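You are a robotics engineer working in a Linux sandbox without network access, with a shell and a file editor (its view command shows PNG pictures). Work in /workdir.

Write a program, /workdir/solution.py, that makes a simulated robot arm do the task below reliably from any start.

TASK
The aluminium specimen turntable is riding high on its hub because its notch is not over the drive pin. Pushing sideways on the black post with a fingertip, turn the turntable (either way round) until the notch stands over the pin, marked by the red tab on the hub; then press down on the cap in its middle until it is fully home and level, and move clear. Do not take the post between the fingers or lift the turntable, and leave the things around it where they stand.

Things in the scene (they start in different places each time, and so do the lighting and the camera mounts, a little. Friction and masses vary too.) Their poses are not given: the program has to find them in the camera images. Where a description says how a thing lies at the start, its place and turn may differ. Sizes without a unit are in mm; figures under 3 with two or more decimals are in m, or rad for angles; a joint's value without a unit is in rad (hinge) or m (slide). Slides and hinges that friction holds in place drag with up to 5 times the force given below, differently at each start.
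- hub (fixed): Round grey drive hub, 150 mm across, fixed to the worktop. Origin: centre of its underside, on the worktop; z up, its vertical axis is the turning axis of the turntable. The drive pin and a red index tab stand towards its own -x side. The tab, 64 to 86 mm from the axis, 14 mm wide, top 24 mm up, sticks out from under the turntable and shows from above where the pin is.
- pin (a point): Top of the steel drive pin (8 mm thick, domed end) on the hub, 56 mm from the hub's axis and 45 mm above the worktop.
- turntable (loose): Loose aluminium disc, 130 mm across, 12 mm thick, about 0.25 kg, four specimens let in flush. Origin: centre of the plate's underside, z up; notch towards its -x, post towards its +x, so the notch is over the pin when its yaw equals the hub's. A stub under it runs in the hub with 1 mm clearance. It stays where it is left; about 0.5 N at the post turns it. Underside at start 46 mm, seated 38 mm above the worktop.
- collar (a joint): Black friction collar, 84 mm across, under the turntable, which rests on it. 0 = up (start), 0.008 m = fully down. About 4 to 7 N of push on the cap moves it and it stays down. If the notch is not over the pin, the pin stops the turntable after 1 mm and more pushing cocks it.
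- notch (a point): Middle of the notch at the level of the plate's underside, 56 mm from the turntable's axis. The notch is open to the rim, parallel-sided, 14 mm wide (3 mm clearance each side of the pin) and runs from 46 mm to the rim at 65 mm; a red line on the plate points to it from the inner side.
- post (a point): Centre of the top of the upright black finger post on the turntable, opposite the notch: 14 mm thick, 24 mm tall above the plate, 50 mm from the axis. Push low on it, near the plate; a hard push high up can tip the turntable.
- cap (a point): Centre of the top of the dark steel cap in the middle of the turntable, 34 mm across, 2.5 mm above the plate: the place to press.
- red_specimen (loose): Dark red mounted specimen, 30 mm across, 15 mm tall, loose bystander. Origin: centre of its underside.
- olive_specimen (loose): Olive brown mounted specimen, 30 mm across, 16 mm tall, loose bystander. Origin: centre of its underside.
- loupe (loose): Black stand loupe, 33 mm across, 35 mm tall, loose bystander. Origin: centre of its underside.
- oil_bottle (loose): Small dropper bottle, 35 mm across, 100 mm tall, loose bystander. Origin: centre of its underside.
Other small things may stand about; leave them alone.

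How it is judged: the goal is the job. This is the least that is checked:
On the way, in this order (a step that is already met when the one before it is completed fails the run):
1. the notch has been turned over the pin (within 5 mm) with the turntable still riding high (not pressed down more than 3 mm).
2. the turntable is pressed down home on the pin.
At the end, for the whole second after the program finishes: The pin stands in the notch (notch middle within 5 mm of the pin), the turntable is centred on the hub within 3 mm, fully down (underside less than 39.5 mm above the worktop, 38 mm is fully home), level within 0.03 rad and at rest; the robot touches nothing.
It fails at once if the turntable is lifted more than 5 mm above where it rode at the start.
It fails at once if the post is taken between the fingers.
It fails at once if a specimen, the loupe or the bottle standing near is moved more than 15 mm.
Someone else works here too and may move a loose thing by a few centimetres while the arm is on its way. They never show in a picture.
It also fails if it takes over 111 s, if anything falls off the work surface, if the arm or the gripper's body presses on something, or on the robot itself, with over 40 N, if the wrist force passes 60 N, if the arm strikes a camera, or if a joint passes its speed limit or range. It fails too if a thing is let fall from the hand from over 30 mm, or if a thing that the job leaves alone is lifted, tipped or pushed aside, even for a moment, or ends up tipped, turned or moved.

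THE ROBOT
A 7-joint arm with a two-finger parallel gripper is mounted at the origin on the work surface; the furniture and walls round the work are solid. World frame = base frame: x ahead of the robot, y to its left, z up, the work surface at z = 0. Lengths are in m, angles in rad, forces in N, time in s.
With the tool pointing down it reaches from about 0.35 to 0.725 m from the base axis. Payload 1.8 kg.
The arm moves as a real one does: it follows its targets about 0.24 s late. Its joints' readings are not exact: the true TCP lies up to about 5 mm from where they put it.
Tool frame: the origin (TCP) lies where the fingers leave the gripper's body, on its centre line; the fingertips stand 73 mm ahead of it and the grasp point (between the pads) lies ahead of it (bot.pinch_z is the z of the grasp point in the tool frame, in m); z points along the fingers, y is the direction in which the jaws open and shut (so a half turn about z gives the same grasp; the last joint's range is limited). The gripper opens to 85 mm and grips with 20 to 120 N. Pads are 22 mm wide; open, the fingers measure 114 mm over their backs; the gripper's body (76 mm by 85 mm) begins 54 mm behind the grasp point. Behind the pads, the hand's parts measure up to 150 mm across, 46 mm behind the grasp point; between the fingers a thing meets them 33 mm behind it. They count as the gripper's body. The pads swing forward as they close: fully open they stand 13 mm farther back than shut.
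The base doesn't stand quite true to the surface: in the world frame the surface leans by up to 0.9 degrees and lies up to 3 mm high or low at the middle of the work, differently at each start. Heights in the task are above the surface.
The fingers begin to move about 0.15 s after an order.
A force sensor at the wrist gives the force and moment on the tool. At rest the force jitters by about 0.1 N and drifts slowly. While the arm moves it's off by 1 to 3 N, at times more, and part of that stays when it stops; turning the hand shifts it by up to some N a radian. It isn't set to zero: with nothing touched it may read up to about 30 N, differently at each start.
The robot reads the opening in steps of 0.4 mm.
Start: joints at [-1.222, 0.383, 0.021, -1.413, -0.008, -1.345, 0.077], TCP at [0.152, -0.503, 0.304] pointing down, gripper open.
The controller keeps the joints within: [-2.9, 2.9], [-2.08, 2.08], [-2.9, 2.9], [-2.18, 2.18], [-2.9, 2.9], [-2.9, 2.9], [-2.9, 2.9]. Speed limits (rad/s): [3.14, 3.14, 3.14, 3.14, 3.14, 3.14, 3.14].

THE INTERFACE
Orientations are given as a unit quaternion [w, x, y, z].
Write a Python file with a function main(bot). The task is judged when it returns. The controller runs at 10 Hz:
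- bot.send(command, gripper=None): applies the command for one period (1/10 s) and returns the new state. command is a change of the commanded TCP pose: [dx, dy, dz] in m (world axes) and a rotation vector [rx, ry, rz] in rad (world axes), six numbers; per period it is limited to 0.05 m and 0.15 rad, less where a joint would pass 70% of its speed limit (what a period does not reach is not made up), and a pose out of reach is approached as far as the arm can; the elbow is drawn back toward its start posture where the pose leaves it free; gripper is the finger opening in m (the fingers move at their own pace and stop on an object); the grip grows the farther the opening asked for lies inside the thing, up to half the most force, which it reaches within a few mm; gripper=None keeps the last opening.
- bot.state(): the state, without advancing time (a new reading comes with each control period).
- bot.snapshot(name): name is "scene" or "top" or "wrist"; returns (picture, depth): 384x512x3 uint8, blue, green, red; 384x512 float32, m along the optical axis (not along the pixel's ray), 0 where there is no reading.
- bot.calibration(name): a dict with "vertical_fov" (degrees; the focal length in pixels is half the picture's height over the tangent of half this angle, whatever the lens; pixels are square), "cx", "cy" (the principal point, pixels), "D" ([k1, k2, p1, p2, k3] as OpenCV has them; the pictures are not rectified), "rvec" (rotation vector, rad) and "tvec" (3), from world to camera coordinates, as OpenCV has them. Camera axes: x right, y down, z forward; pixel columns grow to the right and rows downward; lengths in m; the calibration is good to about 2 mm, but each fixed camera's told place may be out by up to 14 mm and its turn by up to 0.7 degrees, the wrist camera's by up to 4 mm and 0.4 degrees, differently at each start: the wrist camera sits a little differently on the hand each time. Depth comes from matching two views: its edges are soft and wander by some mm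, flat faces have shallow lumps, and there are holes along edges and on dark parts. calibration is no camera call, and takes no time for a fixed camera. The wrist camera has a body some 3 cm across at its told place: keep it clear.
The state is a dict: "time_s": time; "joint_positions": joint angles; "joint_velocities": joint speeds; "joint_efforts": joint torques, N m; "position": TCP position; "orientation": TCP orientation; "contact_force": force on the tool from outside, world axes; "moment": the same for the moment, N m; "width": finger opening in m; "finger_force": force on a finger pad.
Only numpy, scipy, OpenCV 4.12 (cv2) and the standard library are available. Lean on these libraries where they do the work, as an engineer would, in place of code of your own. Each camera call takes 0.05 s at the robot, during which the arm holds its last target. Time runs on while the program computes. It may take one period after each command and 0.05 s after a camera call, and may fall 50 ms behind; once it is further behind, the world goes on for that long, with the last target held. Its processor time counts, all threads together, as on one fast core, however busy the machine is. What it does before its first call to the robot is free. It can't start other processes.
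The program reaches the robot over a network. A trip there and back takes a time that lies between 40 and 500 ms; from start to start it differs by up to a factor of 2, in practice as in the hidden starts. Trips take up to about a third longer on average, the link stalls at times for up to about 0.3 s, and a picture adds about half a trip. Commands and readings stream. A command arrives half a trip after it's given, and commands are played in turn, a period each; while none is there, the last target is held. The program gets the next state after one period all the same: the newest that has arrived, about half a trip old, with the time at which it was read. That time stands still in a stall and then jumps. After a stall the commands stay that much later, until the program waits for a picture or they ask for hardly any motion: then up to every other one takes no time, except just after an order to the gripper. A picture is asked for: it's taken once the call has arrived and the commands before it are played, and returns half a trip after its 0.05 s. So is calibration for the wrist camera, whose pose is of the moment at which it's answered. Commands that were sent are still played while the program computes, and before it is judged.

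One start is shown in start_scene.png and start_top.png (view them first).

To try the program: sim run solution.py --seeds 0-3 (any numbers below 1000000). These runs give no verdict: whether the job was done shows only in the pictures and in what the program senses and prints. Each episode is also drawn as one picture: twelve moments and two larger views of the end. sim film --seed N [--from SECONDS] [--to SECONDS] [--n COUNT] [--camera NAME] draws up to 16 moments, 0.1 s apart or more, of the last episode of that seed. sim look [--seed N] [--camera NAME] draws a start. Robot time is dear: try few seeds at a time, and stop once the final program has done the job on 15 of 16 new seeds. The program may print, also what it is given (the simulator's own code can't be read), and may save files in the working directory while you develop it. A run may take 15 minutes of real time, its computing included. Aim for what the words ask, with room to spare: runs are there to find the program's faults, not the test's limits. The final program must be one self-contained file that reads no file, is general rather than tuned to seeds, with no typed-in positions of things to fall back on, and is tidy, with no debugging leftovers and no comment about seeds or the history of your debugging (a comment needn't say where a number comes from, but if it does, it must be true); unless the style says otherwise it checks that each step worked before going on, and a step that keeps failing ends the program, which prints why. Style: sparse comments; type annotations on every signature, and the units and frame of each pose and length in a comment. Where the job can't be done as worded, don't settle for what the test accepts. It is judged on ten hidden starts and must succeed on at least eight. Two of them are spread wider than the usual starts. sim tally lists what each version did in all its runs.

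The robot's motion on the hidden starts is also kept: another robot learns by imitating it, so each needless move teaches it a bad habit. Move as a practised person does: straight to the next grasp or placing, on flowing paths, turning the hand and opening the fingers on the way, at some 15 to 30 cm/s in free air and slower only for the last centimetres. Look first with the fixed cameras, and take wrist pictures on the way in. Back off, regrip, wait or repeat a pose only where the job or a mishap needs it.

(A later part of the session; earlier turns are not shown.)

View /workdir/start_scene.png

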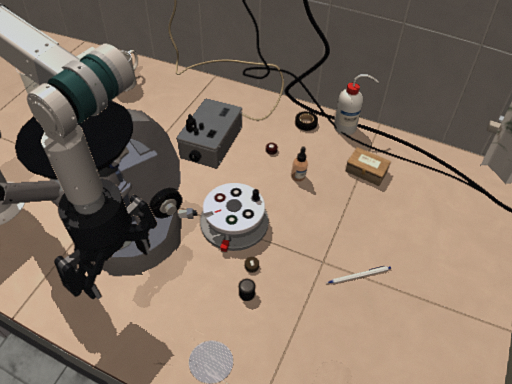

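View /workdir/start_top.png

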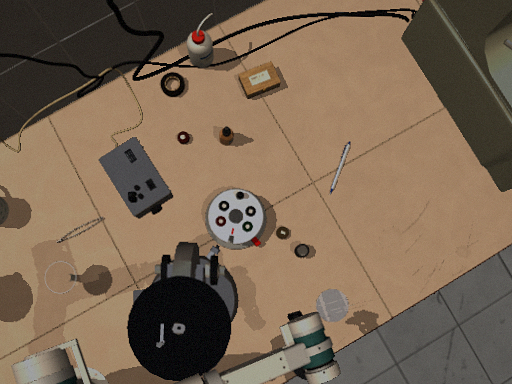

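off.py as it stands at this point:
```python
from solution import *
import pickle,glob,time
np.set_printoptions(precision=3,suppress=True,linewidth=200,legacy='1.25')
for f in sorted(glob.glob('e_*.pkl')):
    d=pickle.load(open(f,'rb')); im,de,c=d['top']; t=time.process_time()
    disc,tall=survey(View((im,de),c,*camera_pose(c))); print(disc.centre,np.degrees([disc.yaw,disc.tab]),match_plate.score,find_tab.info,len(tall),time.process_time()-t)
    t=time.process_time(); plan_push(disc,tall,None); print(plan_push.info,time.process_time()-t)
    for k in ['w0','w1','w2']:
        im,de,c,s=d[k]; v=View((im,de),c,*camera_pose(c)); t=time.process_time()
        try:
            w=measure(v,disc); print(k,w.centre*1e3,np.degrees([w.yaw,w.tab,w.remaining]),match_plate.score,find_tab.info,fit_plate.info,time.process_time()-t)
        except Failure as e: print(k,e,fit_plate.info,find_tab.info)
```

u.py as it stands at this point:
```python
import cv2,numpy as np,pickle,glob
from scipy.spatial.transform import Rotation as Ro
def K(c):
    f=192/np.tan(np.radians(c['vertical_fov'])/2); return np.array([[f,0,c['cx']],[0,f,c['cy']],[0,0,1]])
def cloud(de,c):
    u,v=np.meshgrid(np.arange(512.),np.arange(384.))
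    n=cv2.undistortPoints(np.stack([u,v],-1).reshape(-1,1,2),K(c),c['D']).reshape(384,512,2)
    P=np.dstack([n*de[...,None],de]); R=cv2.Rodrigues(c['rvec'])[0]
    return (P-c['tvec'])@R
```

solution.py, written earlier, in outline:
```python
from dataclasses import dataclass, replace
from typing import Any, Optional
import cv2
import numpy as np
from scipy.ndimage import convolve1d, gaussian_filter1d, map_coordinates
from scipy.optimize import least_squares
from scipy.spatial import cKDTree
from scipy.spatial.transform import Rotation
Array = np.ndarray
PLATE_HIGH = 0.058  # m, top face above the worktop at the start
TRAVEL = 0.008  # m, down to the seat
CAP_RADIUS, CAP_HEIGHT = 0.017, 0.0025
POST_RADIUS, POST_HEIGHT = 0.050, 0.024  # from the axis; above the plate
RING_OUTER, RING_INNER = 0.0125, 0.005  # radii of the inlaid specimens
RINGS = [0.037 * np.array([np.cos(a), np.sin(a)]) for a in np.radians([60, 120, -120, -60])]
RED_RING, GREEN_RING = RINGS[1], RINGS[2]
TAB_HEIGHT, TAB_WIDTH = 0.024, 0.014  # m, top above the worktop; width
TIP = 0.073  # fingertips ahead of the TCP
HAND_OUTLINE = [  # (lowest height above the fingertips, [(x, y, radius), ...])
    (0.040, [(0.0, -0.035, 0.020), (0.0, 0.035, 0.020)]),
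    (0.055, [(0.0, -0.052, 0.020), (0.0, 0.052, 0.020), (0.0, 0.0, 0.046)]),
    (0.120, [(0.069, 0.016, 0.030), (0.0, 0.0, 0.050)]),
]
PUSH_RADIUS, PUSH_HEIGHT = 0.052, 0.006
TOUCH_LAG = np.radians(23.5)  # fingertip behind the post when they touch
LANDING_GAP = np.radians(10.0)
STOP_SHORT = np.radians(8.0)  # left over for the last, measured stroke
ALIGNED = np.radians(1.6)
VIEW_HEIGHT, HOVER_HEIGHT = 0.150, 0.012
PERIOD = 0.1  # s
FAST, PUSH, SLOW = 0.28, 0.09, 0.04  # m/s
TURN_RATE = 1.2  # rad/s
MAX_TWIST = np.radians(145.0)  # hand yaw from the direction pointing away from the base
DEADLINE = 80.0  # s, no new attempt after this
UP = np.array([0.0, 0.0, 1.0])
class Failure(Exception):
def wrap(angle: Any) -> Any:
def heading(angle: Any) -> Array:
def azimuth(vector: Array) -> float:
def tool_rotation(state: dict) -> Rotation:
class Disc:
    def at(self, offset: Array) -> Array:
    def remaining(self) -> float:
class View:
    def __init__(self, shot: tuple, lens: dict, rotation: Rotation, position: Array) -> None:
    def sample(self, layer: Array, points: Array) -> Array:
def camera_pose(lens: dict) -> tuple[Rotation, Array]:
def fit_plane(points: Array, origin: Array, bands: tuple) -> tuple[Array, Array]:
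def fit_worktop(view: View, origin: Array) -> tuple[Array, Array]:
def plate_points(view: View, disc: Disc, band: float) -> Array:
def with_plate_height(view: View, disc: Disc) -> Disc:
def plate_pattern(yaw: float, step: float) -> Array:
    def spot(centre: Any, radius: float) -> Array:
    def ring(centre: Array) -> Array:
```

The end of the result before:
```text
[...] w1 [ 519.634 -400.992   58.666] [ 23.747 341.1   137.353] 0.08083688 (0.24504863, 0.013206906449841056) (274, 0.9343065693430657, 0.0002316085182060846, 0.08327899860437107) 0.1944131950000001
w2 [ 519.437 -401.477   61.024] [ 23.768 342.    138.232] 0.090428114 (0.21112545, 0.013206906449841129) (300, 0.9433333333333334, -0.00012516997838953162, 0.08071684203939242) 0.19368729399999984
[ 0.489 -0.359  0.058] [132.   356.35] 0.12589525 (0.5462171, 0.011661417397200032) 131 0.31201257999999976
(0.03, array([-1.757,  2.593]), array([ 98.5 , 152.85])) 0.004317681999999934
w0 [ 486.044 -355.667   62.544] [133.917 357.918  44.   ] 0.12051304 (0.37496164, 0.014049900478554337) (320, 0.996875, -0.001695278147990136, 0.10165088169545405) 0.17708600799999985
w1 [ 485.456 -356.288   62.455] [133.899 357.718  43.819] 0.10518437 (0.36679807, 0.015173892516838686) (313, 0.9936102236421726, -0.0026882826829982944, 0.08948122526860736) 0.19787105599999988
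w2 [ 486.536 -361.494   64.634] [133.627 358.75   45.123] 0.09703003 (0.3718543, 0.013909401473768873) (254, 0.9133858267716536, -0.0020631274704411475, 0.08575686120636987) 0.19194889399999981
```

```bash
cd /workdir; cat > off2.py <<'E'
from solution import *
import pickle,glob,time
np.set_printoptions(precision=3,suppress=True,linewidth=200,legacy='1.25')
rows=[]
for f in sorted(glob.glob('e_*.pkl')):
    d=pickle.load(open(f,'rb')); im,de,c=d['top']
    disc,tall=survey(View((im,de),c,*camera_pose(c))); r=[]
    for k in ['w0','w1','w2']:
        im,de,c,s=d[k]; v=View((im,de),c,*camera_pose(c))
        floor,tilt=fit_worktop(v,disc.centre)
        w=with_plate_height(v,Disc(floor+PLATE_HIGH*UP,tilt)); w=match_plate(v,w,.05,.0015,np.radians(np.arange(0,360,5))); w=fit_plate(v,with_plate_height(v,w))
        pp,pt=fit_plane(plate_points(v,w,.005),w.centre,(.003,.002))
        print(k,np.degrees(tilt[:2,2]),np.degrees(pt[:2,2]),(w.centre-fit_worktop(v,w.centre)[0])*1e3, (v.position-w.centre)@Rotation.from_rotvec(UP*disc.tab).as_matrix())
        a,b=np.meshgrid(np.arange(-250,250)*.0001,0.095-np.arange(400)*.0001)
        t=round(np.degrees(disc.tab)); t=np.radians({341:341.5,356:358}[t])
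        p=w.at(b[...,None]*heading(t)+a[...,None]*heading(t+np.pi/2)+(0.024-.058)*UP)
        o=v.sample(v.image,p).astype('u1'); o[:,[180,320]]=255; o[90]=255; r.append(o)
    rows.append(np.hstack(r))
cv2.imwrite('m.png',np.vstack(rows))
E
python3 off2.py
```

View /workdir/m.png

```text
w0 [ 0.636 -0.088] [ 0.662 -0.149] [ 0.     0.    56.909] [ 0.023 -0.026  0.273]
w1 [ 0.678 -0.127] [ 0.665 -0.14 ] [ 0.     0.    56.892] [ 0.042 -0.031  0.183]
w2 [0.441 0.087] [0.607 0.14 ] [ 0.     0.    57.078] [0.037 0.049 0.183]
w0 [-0.164 -0.775] [-0.057 -0.856] [ 0.     0.    57.216] [ 0.034 -0.043  0.275]
w1 [-0.165 -0.784] [ 0.043 -0.985] [ 0.    0.   57.23] [ 0.051 -0.053  0.184]
w2 [-0.016 -0.31 ] [ 0.071 -0.39 ] [ 0.     0.    57.202] [0.065 0.031 0.185]
```

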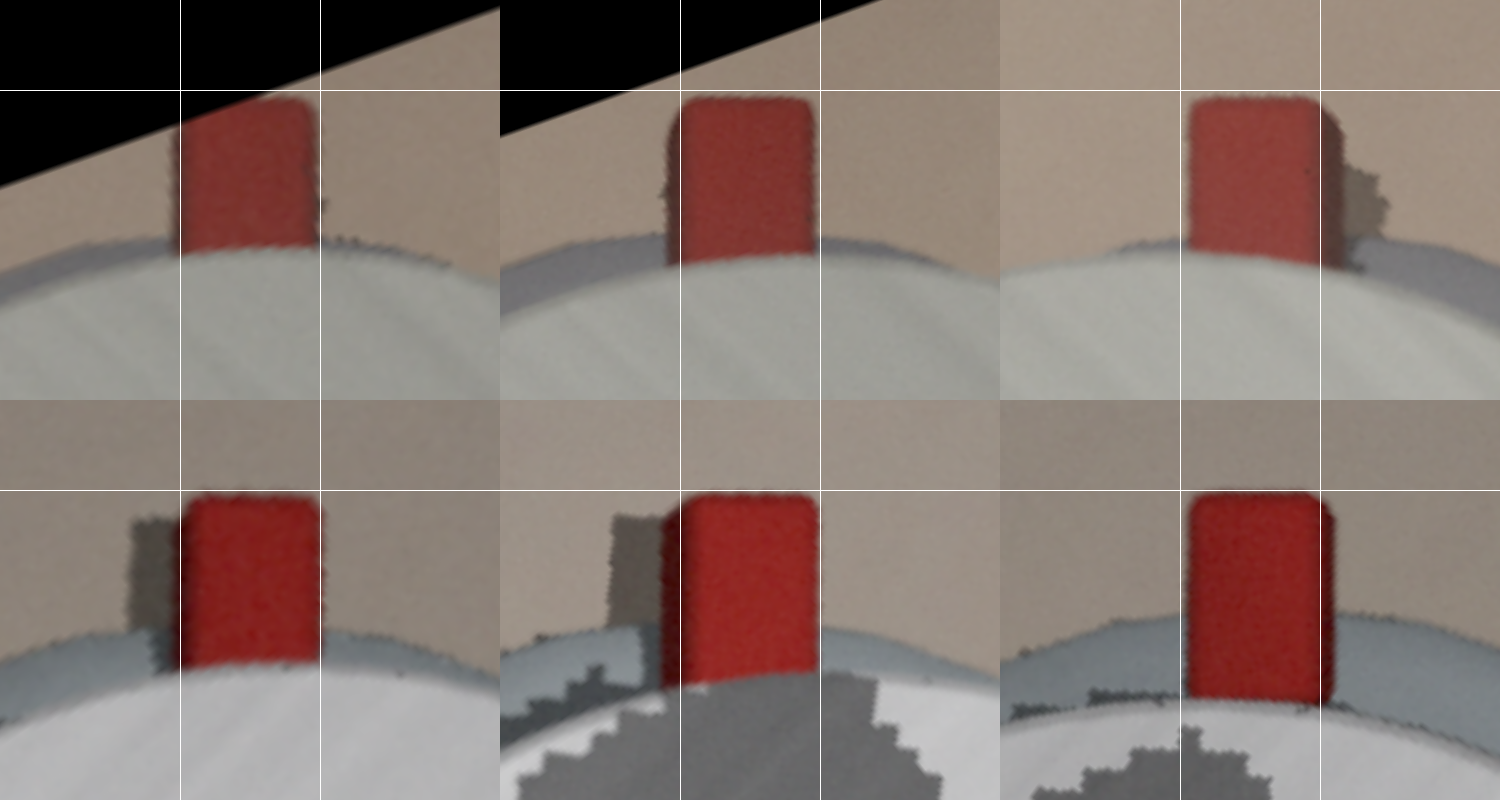

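```bash
cd /workdir; sed -i 's/^TAB_HEIGHT, TAB_WIDTH = .*/TAB_HEIGHT, TAB_WIDTH = 0.024, 0.013  # m, top above the worktop; width inside its rounded edges/; /ahead = view.depth/d' solution.py; python3 off.py | cut -c1-70; cat solution.py tail.py > dev.py; sim run dev.py --seeds 0-1
```

```text
[ 0.505 -0.39   0.058] [ 24.   340.55] 0.12441473 (0.57047635, 0.01194
(0.03, array([-68.374, -31.824]), array([ -9.5 , 137.05])) 0.003653232
w0 the red tab is not in the picture (320, 0.96875, 0.0012677862614735
w1 [ 519.634 -400.992   58.666] [ 23.747 341.174 137.427] 0.08083688 (
w2 [ 519.437 -401.477   61.024] [ 23.768 341.926 138.159] 0.090428114 
[ 0.489 -0.359  0.058] [132.   356.35] 0.12589525 (0.5462171, 0.011661
(0.03, array([-1.757,  2.593]), array([ 98.5 , 152.85])) 0.00460643200
w0 [ 486.044 -355.667   62.544] [133.917 358.274  44.356] 0.12051304 (
w1 [ 485.456 -356.288   62.455] [133.899 358.074  44.175] 0.10518437 (
w2 [ 486.536 -361.494   64.634] [133.627 358.426  44.799] 0.09703003 (
seed 0: ran (12.63 s, 0.63 s of it while the program computed)
  peaks (forces smoothed over 0.04 s; joint_speed as a share of its limit): {'wrist_N': 1.69, 'joint_speed': 0.17}
  printed:
    top [ 0.489 -0.359  0.058] [132.   356.35] 0.12589525 (0.5462171, 0.011661417397200032)
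    wrist [ 0.487 -0.355  0.062] [133.958 358.274  44.315] 0.116285406 (0.37380505, 0.013909401473768802) (320, 0.99375, -0.001884804331892853, 0.09500479530920575)
    (0.03, array([0.059, 4.375]), array([100.458, 154.774]))
    left 9.202742434296386 lag 25.694434814731963 (316, 0.9936708860759493, -0.00362540015781098, 0.07905980232894919) [-2.677 -2.424  0.319] [-0.67   0.029 -0.036 -0.329]
    hover left -2.1198595559940845 (240, 1.0, -0.003568688049684493, 0.07844684015371811) [-1.83  -2.199  0.034]
    direct -2.0198595559941928 (0.3657857, 0.015033393512053152)
    
     logs/r_1799214296677.pkl
seed 1: ran (13.19 s, 0.62 s of it while the program computed)
  peaks (forces smoothed over 0.04 s; joint_speed as a share of its limit): {'wrist_N': 2.2, 'joint_speed': 0.27}
  printed:
    top [ 0.505 -0.39   0.058] [ 24.   340.55] 0.12441473 (0.57047635, 0.011942415406771243)
    wrist [ 0.521 -0.404  0.058] [ 23.528 340.974 137.446] 0.08781108 (0.30010602, 0.013347405454626662) (320, 0.975, 0.0016433304316405798, 0.09650159343412662)
    (0.03, array([-68.679, -31.233]), array([ -9.972, 137.474]))
    left 10.655465445413535 lag 22.553494940619704 (310, 0.9451612903225807, -0.0005410342411143352, 0.07975063173192194) [-2.149  0.199  0.648] [-0.292  0.274 -0.685  1.179]
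    hover left -4.083187464427909 (203, 0.9852216748768473, -0.0006315833592620411, 0.0778748223932077) [-0.972  0.703  0.435]
    direct -3.583187464427839 (0.3483693, 0.015173892516838759)
    
     logs/r_1799214297444.pkl
seed 0 drawn, picture: /workdir/pics/film_5_0.png
seed 1 drawn, picture: /workdir/pics/film_5_1.png
2 run
```

```bash
cd /workdir; sim film --seed 1 --from 8.3 --to 11.3 --n 16 --camera wrist; python3 -c "
from u import *
np.set_printoptions(precision=2,suppress=True,linewidth=200)
L=pickle.load(open(sorted(glob.glob('logs/*'))[-1],'rb')); print([(s[0],s[2]['time_s'],s[3]) for s in L['shots']])
C=np.array([.521,-.404]); cum=np.cumsum([c[:3] for c,s in L['log']],0)
for i,(c,s) in enumerate(L['log']):
    if i<25: continue
    R=Ro.from_quat(np.roll(s['orientation'],-1)); p=s['position']+R.apply([0,0,.073]); q=p[:2]-C
    print(i,'%.2f r %.1f a %.1f z %.1f'%(s['time_s'],np.hypot(*q)*1e3,np.degrees(np.arctan2(q[1],q[0])),p[2]*1e3),np.degrees(R.as_euler('xyz')),s['contact_force'],c[:3]*1e3)
"
```

```text
picture: /workdir/pics/part_0_1.png
[('top', 0.25, 0), ('wrist', 3.275, 22), ('wrist', 7.1167, 55), ('wrist', 10.0583, 80), ('wrist', 11.8, 93)]
25 3.88 r 32.0 a 80.5 z 208.2 [ 179.55   -0.06 -106.18] [ 0.27 -4.96 -2.17] [  8.95  -7.7  -14.34]
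26 3.97 r 32.2 a 78.2 z 205.6 [ 179.49    0.03 -106.13] [-0.38 -4.88 -2.88] [  8.96  -7.72 -17.1 ]
27 4.07 r 31.6 a 68.0 z 200.2 [ 179.7     0.12 -106.05] [ 0.44 -4.5  -2.  ] [  7.18  -6.18 -18.39]
28 4.17 r 30.2 a 52.3 z 191.2 [ 179.8     0.05 -106.01] [ 0.34 -5.1  -1.67] [  4.99  -4.3  -18.48]
29 4.27 r 30.8 a 35.3 z 180.1 [ 179.84    0.04 -106.05] [ 1.   -5.39 -1.76] [  2.81  -2.42 -16.93]
30 4.37 r 33.8 a 17.8 z 165.0 [ 179.82    0.05 -106.15] [ 1.11 -5.54 -0.8 ] [  1.13  -0.98 -13.67]
31 4.47 r 38.5 a 3.5 z 146.6 [ 179.77   -0.08 -106.24] [ 0.29 -5.74 -1.83] [  0.28  -0.24 -10.38]
32 4.56 r 43.8 a -1.2 z 131.9 [ 179.89    0.07 -106.3 ] [ 1.   -5.33 -1.73] [ 0.01 -0.01 -7.74]
33 4.67 r 49.7 a -6.1 z 113.8 [-179.88    0.   -106.33] [ 0.63 -5.94 -2.96] [ 0.09  0.89 -5.44]
34 4.77 r 52.9 a -9.1 z 102.6 [-179.65   -0.16 -106.35] [ 0.84 -5.81 -2.01] [ 0.1   2.78 -3.42]
35 4.86 r 53.6 a -8.6 z 91.2 [-179.77   -0.01 -106.35] [ 0.68 -4.98 -2.32] [-0.12  5.64 -1.51]
36 4.96 r 53.5 a -8.4 z 81.5 [-179.88    0.01 -106.28] [-0.08 -5.88 -2.48] [-0.91  7.63 -0.5 ]
37 5.08 r 52.8 a -7.6 z 73.4 [-179.95    0.02 -106.01] [ 0.28 -5.13 -2.43] [-2.12  8.45  0.  ]
38 5.17 r 51.3 a -7.0 z 68.9 [ 179.93   -0.13 -105.37] [ 0.33 -5.77 -1.58] [-3.54  8.07  0.06]
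39 5.28 r 49.7 a -0.3 z 62.2 [ 179.63    0.1  -103.97] [ 0.61 -5.82 -3.24] [-4.88  7.34  0.07]
40 5.38 r 49.6 a 7.2 z 61.4 [ 179.65   -0.02 -101.91] [ 0.26 -6.26 -3.04] [-6.07  6.39  0.08]
41 5.47 r 50.2 a 16.6 z 62.1 [179.79   0.04 -99.64] [ 0.73 -5.75 -2.35] [-7.08  5.25  0.09]
42 5.58 r 50.0 a 25.7 z 62.2 [179.78  -0.03 -96.67] [ 1.25 -5.76 -2.64] [-7.87  3.95  0.09]
43 5.67 r 48.8 a 34.0 z 62.3 [179.7   -0.18 -94.39] [ 0.47 -6.66 -2.96] [-8.44  2.53  0.09]
44 5.78 r 47.2 a 44.3 z 62.5 [179.62  -0.33 -91.67] [ 0.13 -6.47 -3.43] [-8.75  1.04  0.09]
45 5.87 r 45.9 a 53.6 z 62.7 [179.53  -0.48 -89.37] [ 0.81 -7.21 -3.39] [-8.8  -0.48  0.09]
46 5.97 r 45.4 a 65.0 z 63.3 [179.54  -0.52 -86.74] [ 0.1  -7.36 -2.39] [-8.58 -1.99  0.08]
47 6.06 r 51.3 a 73.5 z 63.1 [179.67   0.09 -84.51] [ 1.18 -6.02 -1.2 ] [-7.51 -2.86  0.07]
48 6.17 r 57.2 a 79.5 z 63.2 [-179.94    0.21  -81.39] [ 2.21 -4.81 -2.01] [-5.59 -2.84  0.05]
49 6.26 r 55.9 a 88.1 z 63.3 [179.98   0.16 -79.12] [ 1.65 -4.44 -1.95] [-2.99 -1.78  0.02]
50 6.37 r 54.3 a 98.3 z 63.4 [179.95   0.13 -76.51] [ 0.98 -4.8  -2.97] [-1.1  -0.75  0.01]
51 6.47 r 53.7 a 107.2 z 63.5 [179.96   0.12 -74.15] [ 1.92 -5.04 -3.04] [-0.13 -0.1   0.  ]
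52 6.58 r 52.9 a 114.7 z 63.7 [179.96   0.07 -72.48] [ 1.27 -4.73 -2.11] [0. 0. 0.]
53 6.67 r 52.1 a 121.1 z 63.8 [179.93   0.05 -71.71] [ 1.28 -5.32 -2.03] [0. 0. 0.]
54 6.78 r 53.0 a 124.0 z 63.9 [179.89   0.14 -71.07] [ 1.1  -4.78 -2.42] [0. 0. 0.]
55 7.31 r 52.5 a 129.5 z 64.3 [179.87   0.04 -70.98] [ 1.24 -4.85 -2.15] [-0.17 -0.14  0.  ]
56 7.39 r 52.6 a 129.4 z 64.3 [179.86   0.03 -70.97] [ 1.12 -5.11 -2.31] [-0.5  -0.44  0.  ]
57 7.51 r 52.7 a 129.0 z 64.3 [179.87   0.04 -70.95] [ 1.02 -5.12 -2.16] [-0.99 -0.89  0.01]
58 7.60 r 52.9 a 128.8 z 64.3 [179.88   0.05 -70.91] [ 1.18 -4.92 -2.27] [-1.29 -1.22  0.01]
59 7.71 r 52.9 a 129.0 z 64.3 [179.89   0.05 -70.8 ] [ 1.26 -4.9  -2.23] [-1.39 -1.38  0.01]
60 7.80 r 52.9 a 129.6 z 64.3 [179.89   0.05 -70.61] [ 1.05 -5.01 -1.82] [-1.17 -1.23  0.01]
61 7.91 r 52.9 a 129.7 z 64.3 [179.96   0.08 -70.23] [ 1.5  -4.77 -2.11] [-0.82 -0.9   0.01]
62 8.00 r 52.8 a 130.2 z 64.3 [179.95   0.06 -69.79] [ 1.37 -4.58 -1.93] [-0.39 -0.44  0.  ]
63 8.09 r 52.7 a 130.8 z 64.3 [179.96   0.05 -69.37] [ 1.43 -4.6  -2.09] [-0.12 -0.14  0.  ]
64 8.20 r 52.5 a 131.9 z 64.3 [179.95   0.02 -68.98] [ 1.68 -4.35 -2.43] [0. 0. 0.]
65 8.30 r 52.0 a 133.7 z 64.3 [-179.99   -0.    -68.87] [ 1.33 -4.19 -2.01] [0. 0. 0.]
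66 8.40 r 51.3 a 136.9 z 64.4 [180.    -0.12 -68.91] [ 1.67 -4.77 -2.12] [ 0.96 -0.03  0.24]
67 8.51 r 51.1 a 139.5 z 64.4 [-179.99   -0.14  -69.03] [ 1.65 -4.96 -2.28] [ 2.83 -0.45  0.65]
68 8.60 r 51.6 a 141.1 z 64.4 [179.99  -0.07 -69.15] [ 1.21 -4.31 -2.49] [ 5.45 -1.5   1.17]
69 8.71 r 52.2 a 142.5 z 64.5 [179.91  -0.   -69.24] [ 1.43 -4.9  -2.43] [ 6.8  -3.25  1.27]
70 8.81 r 53.3 a 141.9 z 65.7 [179.68   0.19 -69.17] [-0.1  -4.1  -2.03] [ 6.92 -5.04  1.05]
71 8.90 r 49.4 a 139.3 z 67.9 [179.86  -0.06 -69.01] [ 0.76 -5.18 -2.31] [ 6.   -6.44  0.62]
72 9.01 r 44.5 a 135.1 z 68.4 [179.94  -0.03 -68.99] [ 0.73 -4.75 -2.8 ] [ 4.85 -6.56  0.32]
73 9.09 r 39.4 a 132.4 z 68.6 [179.94  -0.   -69.02] [ 0.99 -4.86 -2.59] [ 3.47 -5.42  0.13]
74 9.20 r 31.5 a 129.4 z 69.1 [179.89  -0.01 -69.  ] [ 1.4  -4.66 -1.93] [ 1.87 -3.17  0.03]
75 9.30 r 24.0 a 124.0 z 69.6 [179.89   0.   -68.98] [ 1.53 -4.39 -2.15] [ 0.71 -1.27  0.  ]
76 9.39 r 17.5 a 118.2 z 69.9 [179.88   0.   -68.88] [ 0.93 -4.96 -2.67] [ 0.11 -0.2  -0.  ]
77 9.50 r 10.6 a 112.1 z 70.1 [179.89  -0.01 -68.85] [ 1.24 -4.93 -2.57] [0. 0. 0.]
78 9.61 r 5.1 a 111.2 z 70.1 [179.86  -0.08 -68.89] [ 0.91 -5.04 -2.17] [0. 0. 0.]
79 9.71 r 3.0 a 98.9 z 70.0 [179.92  -0.02 -68.93] [ 1.32 -4.79 -2.09] [0. 0. 0.]
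80 10.23 r 0.8 a 52.0 z 70.0 [179.93   0.01 -68.92] [ 1.14 -5.08 -2.1 ] [0.01 0.02 3.11]
81 10.33 r 0.8 a 55.3 z 70.0 [179.95   0.03 -68.95] [ 1.29 -4.9  -2.41] [0.05 0.13 9.33]
82 10.44 r 0.4 a 61.6 z 70.0 [179.92   0.02 -68.97] [ 1.31 -4.98 -2.1 ] [ 0.16  0.41 18.66]
83 10.53 r 0.5 a 85.9 z 70.5 [179.88   0.08 -68.97] [ 1.32 -5.1  -2.61] [ 0.38  1.   24.85]
84 10.64 r 1.4 a 97.1 z 72.7 [179.78   0.31 -68.96] [ 1.37 -5.4  -3.61] [ 0.95  2.47 27.66]
85 10.74 r 1.7 a 102.4 z 82.9 [179.71   0.36 -68.97] [ 1.24 -4.73 -3.42] [ 1.5   3.93 24.39]
86 10.83 r 0.7 a 117.1 z 99.3 [179.67   0.18 -69.03] [ 0.34 -4.1  -2.52] [ 1.8   4.7  18.06]
87 10.93 r 1.0 a 79.3 z 121.0 [179.66   0.1  -69.03] [ 1.33 -4.82 -1.8 ] [1.33 3.47 9.15]
88 11.03 r 3.4 a 64.9 z 144.0 [179.7    0.07 -69.01] [ 0.59 -5.52 -1.61] [0.66 1.73 3.1 ]
89 11.14 r 7.3 a 64.9 z 167.7 [179.74   0.02 -69.01] [ 1.27 -4.89 -2.33] [0.13 0.34 0.13]
90 11.24 r 11.6 a 66.1 z 184.9 [179.81   0.02 -69.  ] [ 1.2  -4.29 -1.58] [0. 0. 0.]
91 11.33 r 15.0 a 67.4 z 195.4 [179.84   0.03 -68.99] [ 1.1  -4.21 -1.82] [0. 0. 0.]
92 11.44 r 18.2 a 68.0 z 202.3 [179.89   0.07 -68.94] [ 1.17 -5.37 -2.32] [0. 0. 0.]
```

View /workdir/pics/part_0_1.png

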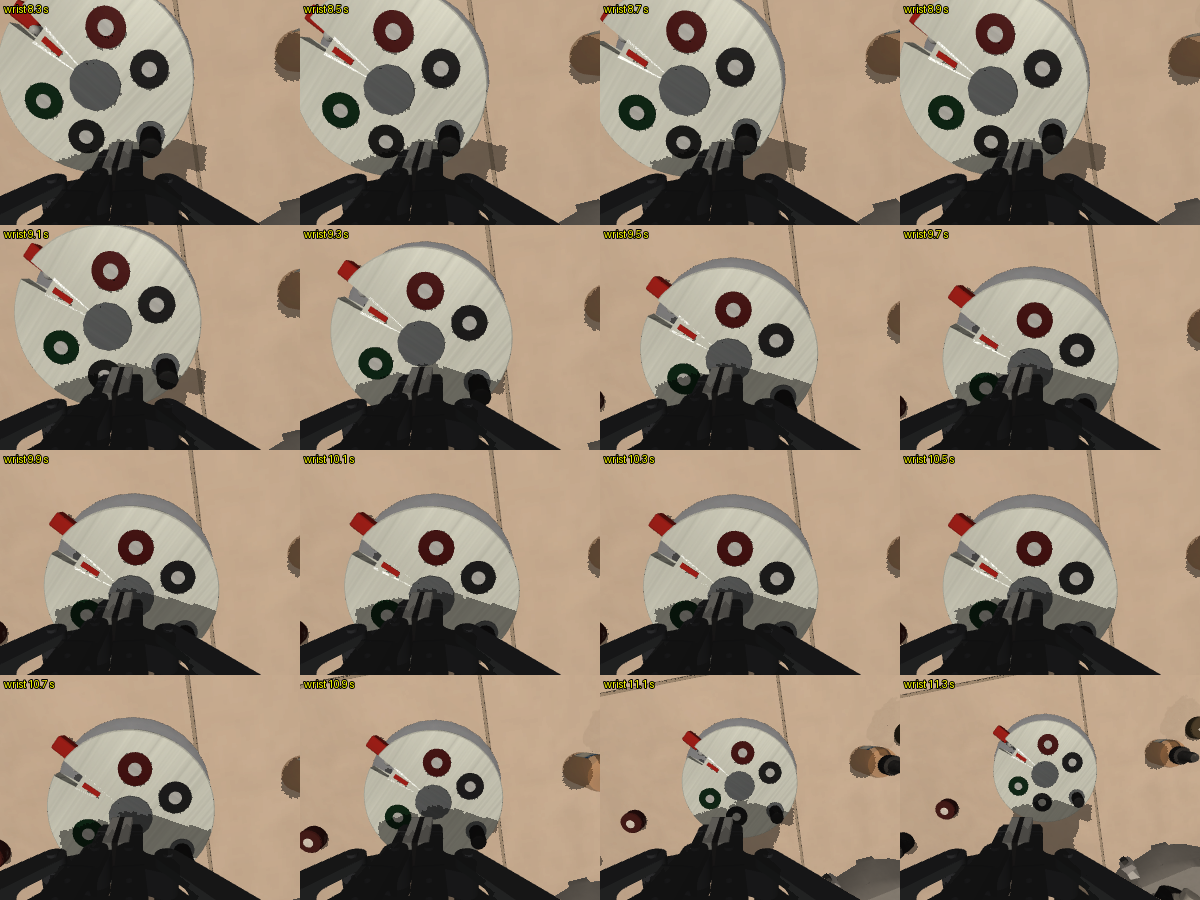

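```bash
cd /workdir; cat > pl.py <<'E'
from u import *
import sys
np.set_printoptions(precision=2,suppress=True,linewidth=200)
L=pickle.load(open(sorted(glob.glob('logs/*'))[int(sys.argv[1])],'rb')); print([(s[0],s[2]['time_s'],s[3]) for s in L['shots']])
a,b=int(sys.argv[2]),int(sys.argv[3])
q0=L['log'][a][1]['joint_positions']; p0=L['log'][a][1]['position']; cum=np.zeros(3)
for i,(c,s) in list(enumerate(L['log']))[a:b]:
    cum+=c[:3]
    print(i,'%.2f'%s['time_s'],cum*1e3,(s['position']-p0)*1e3,((s['joint_positions']-q0)*1e3).round(1),s['joint_efforts'].round(1))
E
python3 pl.py -1 36 80; python3 pl.py -2 42 72; python3 -c "import matplotlib"
```

```text
[('top', 0.25, 0), ('wrist', 3.275, 22), ('wrist', 7.1167, 55), ('wrist', 10.0583, 80), ('wrist', 11.8, 93)]
36 4.96 [-0.91  7.63 -0.5 ] [0. 0. 0.] [0. 0. 0. 0. 0. 0. 0.] [ -0.8 -22.1  -0.9   5.4  -0.8   0.4   0. ]
37 5.08 [-3.03 16.08 -0.5 ] [-0.48  0.77 -8.09] [  0.    4.5   0.  -13.9  -0.8  17.1  -3.2] [  1.3 -22.2  -0.6   5.3  -0.9   0.4  -0.1]
38 5.17 [-6.57 24.14 -0.44] [ -1.71   1.67 -12.56] [  0.8   4.5  -0.1 -27.1  -4.2  28.9 -11.8] [  2.  -27.6   0.4   4.8  -0.8   0.4  -0.1]
39 5.28 [-11.45  31.48  -0.36] [ -2.65   7.26 -19.28] [  4.2   2.9   2.1 -49.1  -3.9  43.1 -29.6] [  2.3 -36.4   0.1   5.7  -0.9   0.4  -0.1]
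40 5.38 [-17.52  37.87  -0.28] [ -3.12  13.93 -20.03] [  9.8  -8.7   5.7 -74.6  -8.6  57.5 -53.8] [  1.9 -34.1   0.3   4.9  -0.7   0.4  -0.1]
41 5.47 [-24.59  43.11  -0.19] [ -4.37  21.99 -19.39] [  15.1  -25.1    9.3 -105.2   -8.9   73.3  -83.1] [  1.5 -33.    0.1   4.9  -0.8   0.4  -0.1]
42 5.58 [-32.47  47.06  -0.1 ] [ -7.44  29.47 -19.25] [  19.3  -42.8   12.5 -139.9  -12.1   90.3 -124.3] [  1.8 -33.1   0.3   5.   -0.7   0.4  -0.1]
43 5.67 [-40.91  49.59  -0.  ] [-11.91  35.22 -19.14] [  21.5  -60.    14.8 -174.   -16.3  106.7 -155.7] [  2.  -32.9   0.6   5.1  -0.5   0.4  -0.1]
44 5.78 [-49.65  50.63   0.09] [-18.43  41.14 -19.  ] [  21.9  -81.3   17.2 -215.8  -20.5  127.  -195.5] [  1.9 -32.6   0.9   5.1  -0.4   0.4  -0.1]
45 5.87 [-58.45  50.15   0.18] [-24.89  45.32 -18.78] [  21.9  -99.5   17.1 -251.2  -22.9  144.4 -231.4] [ -0.2 -32.3   1.    4.9  -0.3   0.3  -0.1]
46 5.97 [-67.03  48.17   0.26] [-32.99  49.64 -18.14] [  19.5 -121.2   17.  -291.7  -22.3  164.1 -276.1] [ -0.3 -30.8   1.    4.4  -0.3   0.2  -0.1]
47 6.06 [-74.54  45.31   0.32] [-37.71  56.89 -18.36] [  15.9 -137.2   25.3 -321.9  -16.4  174.2 -312.4] [ -1.4 -30.9  -0.1   4.4  -0.6   0.4  -0.1]
48 6.17 [-80.13  42.47   0.37] [-42.39  63.79 -18.27] [  14.8 -156.5   30.2 -358.1  -12.9  195.2 -362.4] [ -3.4 -29.3  -0.5   4.4  -0.9   0.3  -0.1]
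49 6.26 [-83.11  40.69   0.4 ] [-50.8   63.43 -18.2 ] [   5.4 -171.    32.5 -385.9  -15.5  207.4 -406. ] [ -1.3 -29.7   0.3   4.7  -0.9   0.4  -0.1]
50 6.37 [-84.21  39.94   0.4 ] [-60.46  61.34 -18.09] [  -8.2 -185.8   35.3 -413.7  -17.2  220.1 -459.5] [ -1.3 -29.2   0.4   4.7  -0.9   0.4  -0.1]
51 6.47 [-84.34  39.84   0.41] [-68.55  58.88 -17.98] [ -21.1 -197.2   38.1 -435.1  -18.5  229.9 -509. ] [ -1.2 -28.9   0.3   4.7  -0.9   0.4  -0.1]
52 6.58 [-84.34  39.84   0.41] [-74.73  55.73 -17.81] [ -32.1 -204.5   39.4 -448.4  -19.6  236.4 -546.2] [ -1.2 -28.6   0.3   4.5  -0.9   0.4  -0.1]
53 6.67 [-84.34  39.84   0.41] [-79.59  52.33 -17.67] [ -41.2 -208.7   39.3 -456.   -19.9  239.8 -568. ] [ -0.2 -28.7  -0.    4.4  -0.7   0.4  -0.1]
54 6.78 [-84.34  39.84   0.41] [-82.2   51.63 -17.53] [ -45.  -211.5   39.5 -460.8  -19.2  240.2 -582.8] [ -1.1 -28.7  -1.8   4.7  -0.1   0.5  -0.1]
55 7.31 [-84.51  39.69   0.41] [-85.97  48.32 -17.2 ] [ -43.6 -212.8   24.8 -462.7  -10.3  243.3 -598.5] [  1.4 -28.3  -1.6   5.9  -0.1   0.4  -0.1]
56 7.39 [-85.01  39.25   0.41] [-85.92  48.44 -17.19] [ -43.  -212.8   24.2 -462.7  -10.1  243.3 -598.6] [  1.5 -28.2  -1.6   6.2  -0.1   0.4  -0.1]
57 7.51 [-86.    38.36   0.42] [-85.76  48.75 -17.21] [ -42.3 -212.8   23.7 -462.7   -9.5  243.3 -598.8] [  1.5 -27.8  -1.7   6.6  -0.1   0.5  -0.1]
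58 7.60 [-87.29  37.14   0.43] [-85.72  48.95 -17.2 ] [ -41.4 -212.8   22.8 -462.7   -8.6  243.3 -599.8] [  1.4 -27.5  -1.7   7.   -0.    0.5  -0.1]
59 7.71 [-88.68  35.76   0.44] [-85.87  48.89 -17.19] [ -40.5 -212.8   20.8 -462.7   -7.1  243.7 -603.1] [  1.4 -27.2  -1.7   7.5  -0.1   0.4  -0.2]
60 7.80 [-89.85  34.52   0.44] [-86.27  48.5  -17.19] [ -40.4 -212.8   19.1 -462.7   -5.8  243.9 -608.3] [  1.1 -27.3  -1.7   7.6  -0.1   0.5  -0.1]
61 7.91 [-90.68  33.62   0.45] [-86.47  48.37 -17.21] [ -40.2 -212.8   17.5 -462.7   -3.3  244.4 -617.1] [ -0.6 -27.6  -1.9   7.5  -0.2   0.4  -0.1]
62 8.00 [-91.07  33.17   0.45] [-86.72  48.06 -17.2 ] [ -40.  -212.8   16.1 -462.7   -2.7  244.7 -625.9] [ -1.4 -28.1  -1.9   7.2  -0.2   0.4  -0.1]
63 8.09 [-91.19  33.03   0.45] [-87.08  47.61 -17.19] [ -40.  -212.8   14.6 -462.7   -1.7  245.1 -634.9] [ -1.4 -28.6  -1.9   6.9  -0.1   0.4  -0.1]
64 8.20 [-91.19  33.03   0.45] [-87.71  46.81 -17.15] [ -40.2 -212.8   12.5 -462.7   -0.7  245.6 -644.1] [ -1.4 -29.1  -1.9   6.6  -0.1   0.4  -0.1]
65 8.30 [-91.19  33.03   0.45] [-88.7   45.37 -17.18] [ -42.2 -212.8   10.6 -462.7    1.4  246.8 -650.4] [ -1.6 -29.3  -2.1   6.5  -0.2   0.4  -0.1]
66 8.40 [-90.23  33.     0.69] [-90.22  42.95 -17.07] [ -44.7 -212.8    7.7 -462.7    1.8  248.5 -654.7] [ -1.2 -29.2  -1.8   6.6  -0.1   0.1  -0.1]
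67 8.51 [-87.4   32.55   1.34] [-91.69  41.14 -17.05] [ -46.9 -212.8    5.1 -462.7    3.6  249.  -657.7] [ -0.8 -28.9  -1.9   6.8  -0.2  -0.4  -0.1]
68 8.60 [-81.95  31.05   2.51] [-92.89  40.25 -17.05] [ -48.  -212.8    2.9 -462.7    5.7  248.2 -659.5] [  1.2 -28.3  -1.8   7.3  -0.1  -0.4  -0.1]
69 8.71 [-75.15  27.79   3.78] [-94.11  39.6  -17.02] [ -48.3 -212.8    0.3 -462.7    7.2  246.6 -660.8] [  2.1 -25.6  -1.6   9.7  -0.1  -0.4  -0.1]
70 8.81 [-68.23  22.75   4.83] [-94.22  40.55 -15.76] [ -45.3 -212.9   -1.8 -459.     7.7  237.9 -661.1] [  1.8 -18.6  -1.5  10.5  -0.1  -0.1  -0.1]
71 8.90 [-62.23  16.31   5.46] [-90.02  40.14 -13.58] [ -41.3 -210.5   -2.1 -447.9    7.7  234.4 -661.1] [  1.4 -16.6  -1.7   9.7  -0.   -0.4   0. ]
72 9.01 [-57.39   9.74   5.77] [-84.19  39.2  -13.1 ] [ -37.1 -200.5   -2.  -427.3    8.9  224.4 -659.2] [  1.2 -17.5  -0.9  10.1  -0.4  -0.3   0.1]
73 9.09 [-53.91   4.32   5.9 ] [-79.26  36.9  -12.85] [ -35.  -189.5   -2.  -405.8    8.6  213.5 -657.8] [  1.2 -17.8   0.3  10.1  -0.9  -0.4   0.1]
74 9.20 [-52.04   1.15   5.93] [-72.57  32.16 -12.4 ] [ -34.8 -172.9    0.1 -372.8    5.2  196.5 -657.4] [  0.2 -18.3   0.2  10.1  -0.8  -0.4   0.1]
75 9.30 [-51.33  -0.12   5.94] [-66.04  27.73 -11.87] [ -35.1 -156.8    2.8 -340.4    2.7  179.8 -657.3] [ -1.4 -18.6   0.1  10.   -0.9  -0.4  -0.1]
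76 9.39 [-51.22  -0.32   5.94] [-60.88  23.27 -11.56] [ -36.5 -142.5    5.3 -312.1   -0.2  165.4 -659.7] [ -1.4 -19.1   0.2  10.1  -0.8  -0.5  -0.1]
77 9.50 [-51.22  -0.32   5.94] [-56.62  17.69 -11.43] [ -40.2 -128.1    8.  -284.    -3.1  151.8 -663.1] [ -1.2 -19.5   0.2  10.1  -0.9  -0.4  -0.1]
78 9.61 [-51.22  -0.32   5.94] [-54.46  12.71 -11.43] [ -44.1 -118.1    9.4 -264.7   -5.9  143.1 -665.9] [ -0.9 -19.8   0.4  10.1  -0.8  -0.4  -0.1]
79 9.71 [-51.22  -0.32   5.94] [-53.12  10.74 -11.48] [ -45.8 -112.8    9.9 -254.3   -4.9  137.8 -667.7] [ -1.1 -19.8   0.2  10.2  -0.8  -0.4  -0.1]
[('top', 0.3083, 0), ('wrist', 3.425, 21), ('wrist', 6.3583, 44), ('wrist', 9.3917, 69), ('wrist', 11.1917, 82)]
42 5.81 [0. 0. 0.] [0. 0. 0.] [0. 0. 0. 0. 0. 0. 0.] [ -1.5 -25.7  -2.    4.2  -0.2   0.3  -0.1]
43 5.91 [0. 0. 0.] [-2.77 -2.57  0.32] [ -4.9  -1.6  -2.8  -2.    2.    1.  -13.3] [ -1.5 -25.7  -2.    4.1  -0.1   0.3  -0.1]
44 6.53 [-0.12 -0.19 -0.  ] [-6.63 -5.66  0.74] [ -2.8  -2.4 -17.8  -2.7  10.5   1.5 -33.7] [  1.  -23.   -2.    6.3  -0.1   0.1  -0.1]
45 6.63 [-0.46 -0.76 -0.01] [-6.63 -5.59  0.75] [ -2.3  -2.4 -18.2  -2.7  10.5   1.4 -33.9] [  1.2 -22.5  -1.9   6.7  -0.1   0.   -0.1]
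46 6.72 [-1.14 -1.9  -0.03] [-6.55 -5.43  0.74] [ -1.9  -2.4 -18.4  -2.7  10.8   1.4 -33.9] [  1.2 -21.9  -1.8   7.2  -0.1   0.   -0.1]
47 6.83 [-2.01 -3.45 -0.06] [-6.36 -5.13  0.72] [ -1.4  -2.4 -18.5  -2.7  11.6   1.4 -34.3] [  1.1 -21.   -1.9   7.8  -0.1  -0.   -0.1]
48 6.93 [-2.87 -5.05 -0.08] [-6.46 -5.06  0.74] [ -0.6  -2.4 -19.8  -2.7  12.6   1.4 -35.6] [  1.2 -19.8  -1.9   8.6  -0.   -0.   -0.1]
49 7.03 [-3.51 -6.31 -0.1 ] [-6.8  -5.25  0.76] [ -0.1  -2.4 -21.7  -2.7  14.    1.4 -38.1] [  1.1 -18.1  -1.9   9.8  -0.1  -0.1  -0.1]
50 7.12 [-3.85 -7.02 -0.12] [-7.   -5.63  1.09] [ -0.   -2.4 -23.6  -1.5  16.6   0.4 -41.9] [  0.5 -16.2  -2.    9.5  -0.1  -0.1  -0.1]
51 7.24 [-3.98 -7.29 -0.12] [-7.14 -6.19  1.4 ] [  0.1  -1.9 -25.6   0.4  18.7  -1.3 -48.2] [ -1.3 -15.4  -2.3   9.6  -0.2   0.   -0.1]
52 7.33 [-4.   -7.32 -0.12] [-7.38 -7.19  1.3 ] [ -0.1  -0.8 -27.4   1.8  19.   -1.5 -53.2] [ -1.9 -15.3  -2.3   9.5  -0.2   0.2  -0.1]
53 7.42 [-4.   -7.32 -0.12] [-7.84 -8.72  1.18] [ -1.3   0.5 -29.5   3.6  20.   -1.4 -58.7] [ -1.9 -15.2  -2.4   9.3  -0.2   0.4  -0.1]
54 7.53 [-4.   -7.32 -0.12] [ -8.43 -10.63   1.05] [ -2.6   1.7 -32.2   5.   20.6  -0.2 -63.6] [ -1.7 -15.1  -2.2   9.2  -0.1   0.5  -0.1]
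55 7.62 [-3.07 -7.09  0.13] [ -8.72 -11.6    0.93] [ -3.1   2.4 -34.2   5.9  22.    0.6 -66.5] [ -1.7 -15.   -2.2   9.1  -0.2   0.4  -0.1]
56 7.73 [-0.23 -6.76  0.83] [ -8.97 -12.25   0.75] [ -3.    3.2 -36.4   6.6  23.9   1.2 -69. ] [ -1.  -15.   -2.3   9.2  -0.2   0.1  -0.1]
57 7.83 [ 5.41 -6.74  2.08] [ -9.34 -12.97   0.68] [ -3.1   3.7 -38.3   7.1  24.7   1.5 -70.5] [  0.1 -15.1  -2.4   9.1  -0.2  -0.2  -0.1]
58 7.93 [12.82 -8.03  3.43] [ -9.54 -13.4    0.63] [ -2.7   4.2 -40.4   7.9  26.7   1.4 -71.8] [  0.9 -15.1  -2.4   9.1  -0.2  -0.6  -0.1]
59 8.03 [ 20.84 -11.01   4.55] [ -9.38 -13.44   0.72] [ -0.8   5.3 -42.4   9.8  26.7  -0.8 -72. ] [  1.  -15.3  -2.2   9.3  -0.2  -0.5  -0.1]
60 8.12 [ 28.36 -15.58   5.21] [ -8.91 -13.28   1.06] [  2.    7.5 -44.   14.5  25.3  -7.5 -71.5] [  1.4 -15.4  -1.9   9.6  -0.1  -0.4   0.1]
61 8.23 [ 34.81 -20.58   5.54] [ -4.9  -13.14   1.98] [  6.4  12.5 -44.4  26.7  26.4 -15.1 -67.4] [  1.2 -15.4  -1.5   9.7  -0.   -0.4   0.1]
62 8.33 [ 39.62 -24.84   5.67] [  1.32 -13.62   3.16] [ 11.7  20.5 -44.3  45.   27.2 -23.9 -62.6] [  0.8 -15.5  -0.3   9.6  -0.4  -0.5   0.1]
63 8.43 [ 42.29 -27.38   5.71] [  8.14 -15.81   4.28] [ 14.8  31.7 -43.2  68.9  25.9 -35.9 -58.1] [  1.2 -15.7   0.1   9.6  -0.8  -0.4   0.1]
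64 8.53 [ 43.32 -28.41   5.71] [ 15.86 -18.46   5.08] [ 16.2  45.2 -39.9  96.4  24.5 -49.4 -55. ] [  1.  -16.1  -0.1   9.7  -0.9  -0.4   0.1]
65 8.63 [ 43.48 -28.58   5.71] [ 22.87 -22.32   5.65] [ 16.2  59.5 -36.8 124.5  20.9 -63.  -53.4] [ -0.4 -16.6   0.1   9.7  -0.9  -0.5   0.1]
66 8.72 [ 43.48 -28.58   5.71] [ 28.85 -25.2    5.92] [ 16.2  71.5 -34.4 147.6  19.6 -73.6 -53. ] [ -1.7 -17.   -0.1   9.7  -0.9  -0.4   0.1]
67 8.83 [ 43.48 -28.58   5.71] [ 34.24 -28.78   6.08] [ 15.2  82.5 -32.3 168.5  17.9 -80.5 -53. ] [ -1.6 -17.3  -0.    9.8  -0.9  -0.5   0. ]
68 8.93 [ 43.48 -28.58   5.71] [ 36.39 -31.3    6.27] [ 13.8  88.9 -31.9 180.9  16.9 -86.8 -53. ] [ -1.3 -17.4   0.    9.8  -0.8  -0.4  -0.1]
69 9.56 [ 43.47 -28.57   8.82] [ 37.82 -33.92   6.4 ] [ 12.8  95.8 -33.7 194.   18.2 -95.6 -56.1] [ -0.2 -17.3  -2.    9.8  -0.1  -0.4  -0.1]
70 9.68 [ 43.44 -28.49  18.15] [ 37.71 -33.99   6.39] [ 12.8  95.9 -34.2 194.1  18.7 -95.7 -56.2] [  0.1 -17.4  -2.1   9.9  -0.1  -0.4  -0.1]
71 9.77 [ 43.32 -28.25  36.82] [ 37.61 -34.13   6.4 ] [ 12.8  95.9 -34.5 194.1  18.7 -95.8 -56.3] [  0.4 -17.3  -2.1   9.9  -0.1  -0.4  -0.1]
Traceback (most recent call last):
  File "<string>", line 1, in <module>
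    import matplotlib
ModuleNotFoundError: No module named 'matplotlib'
```

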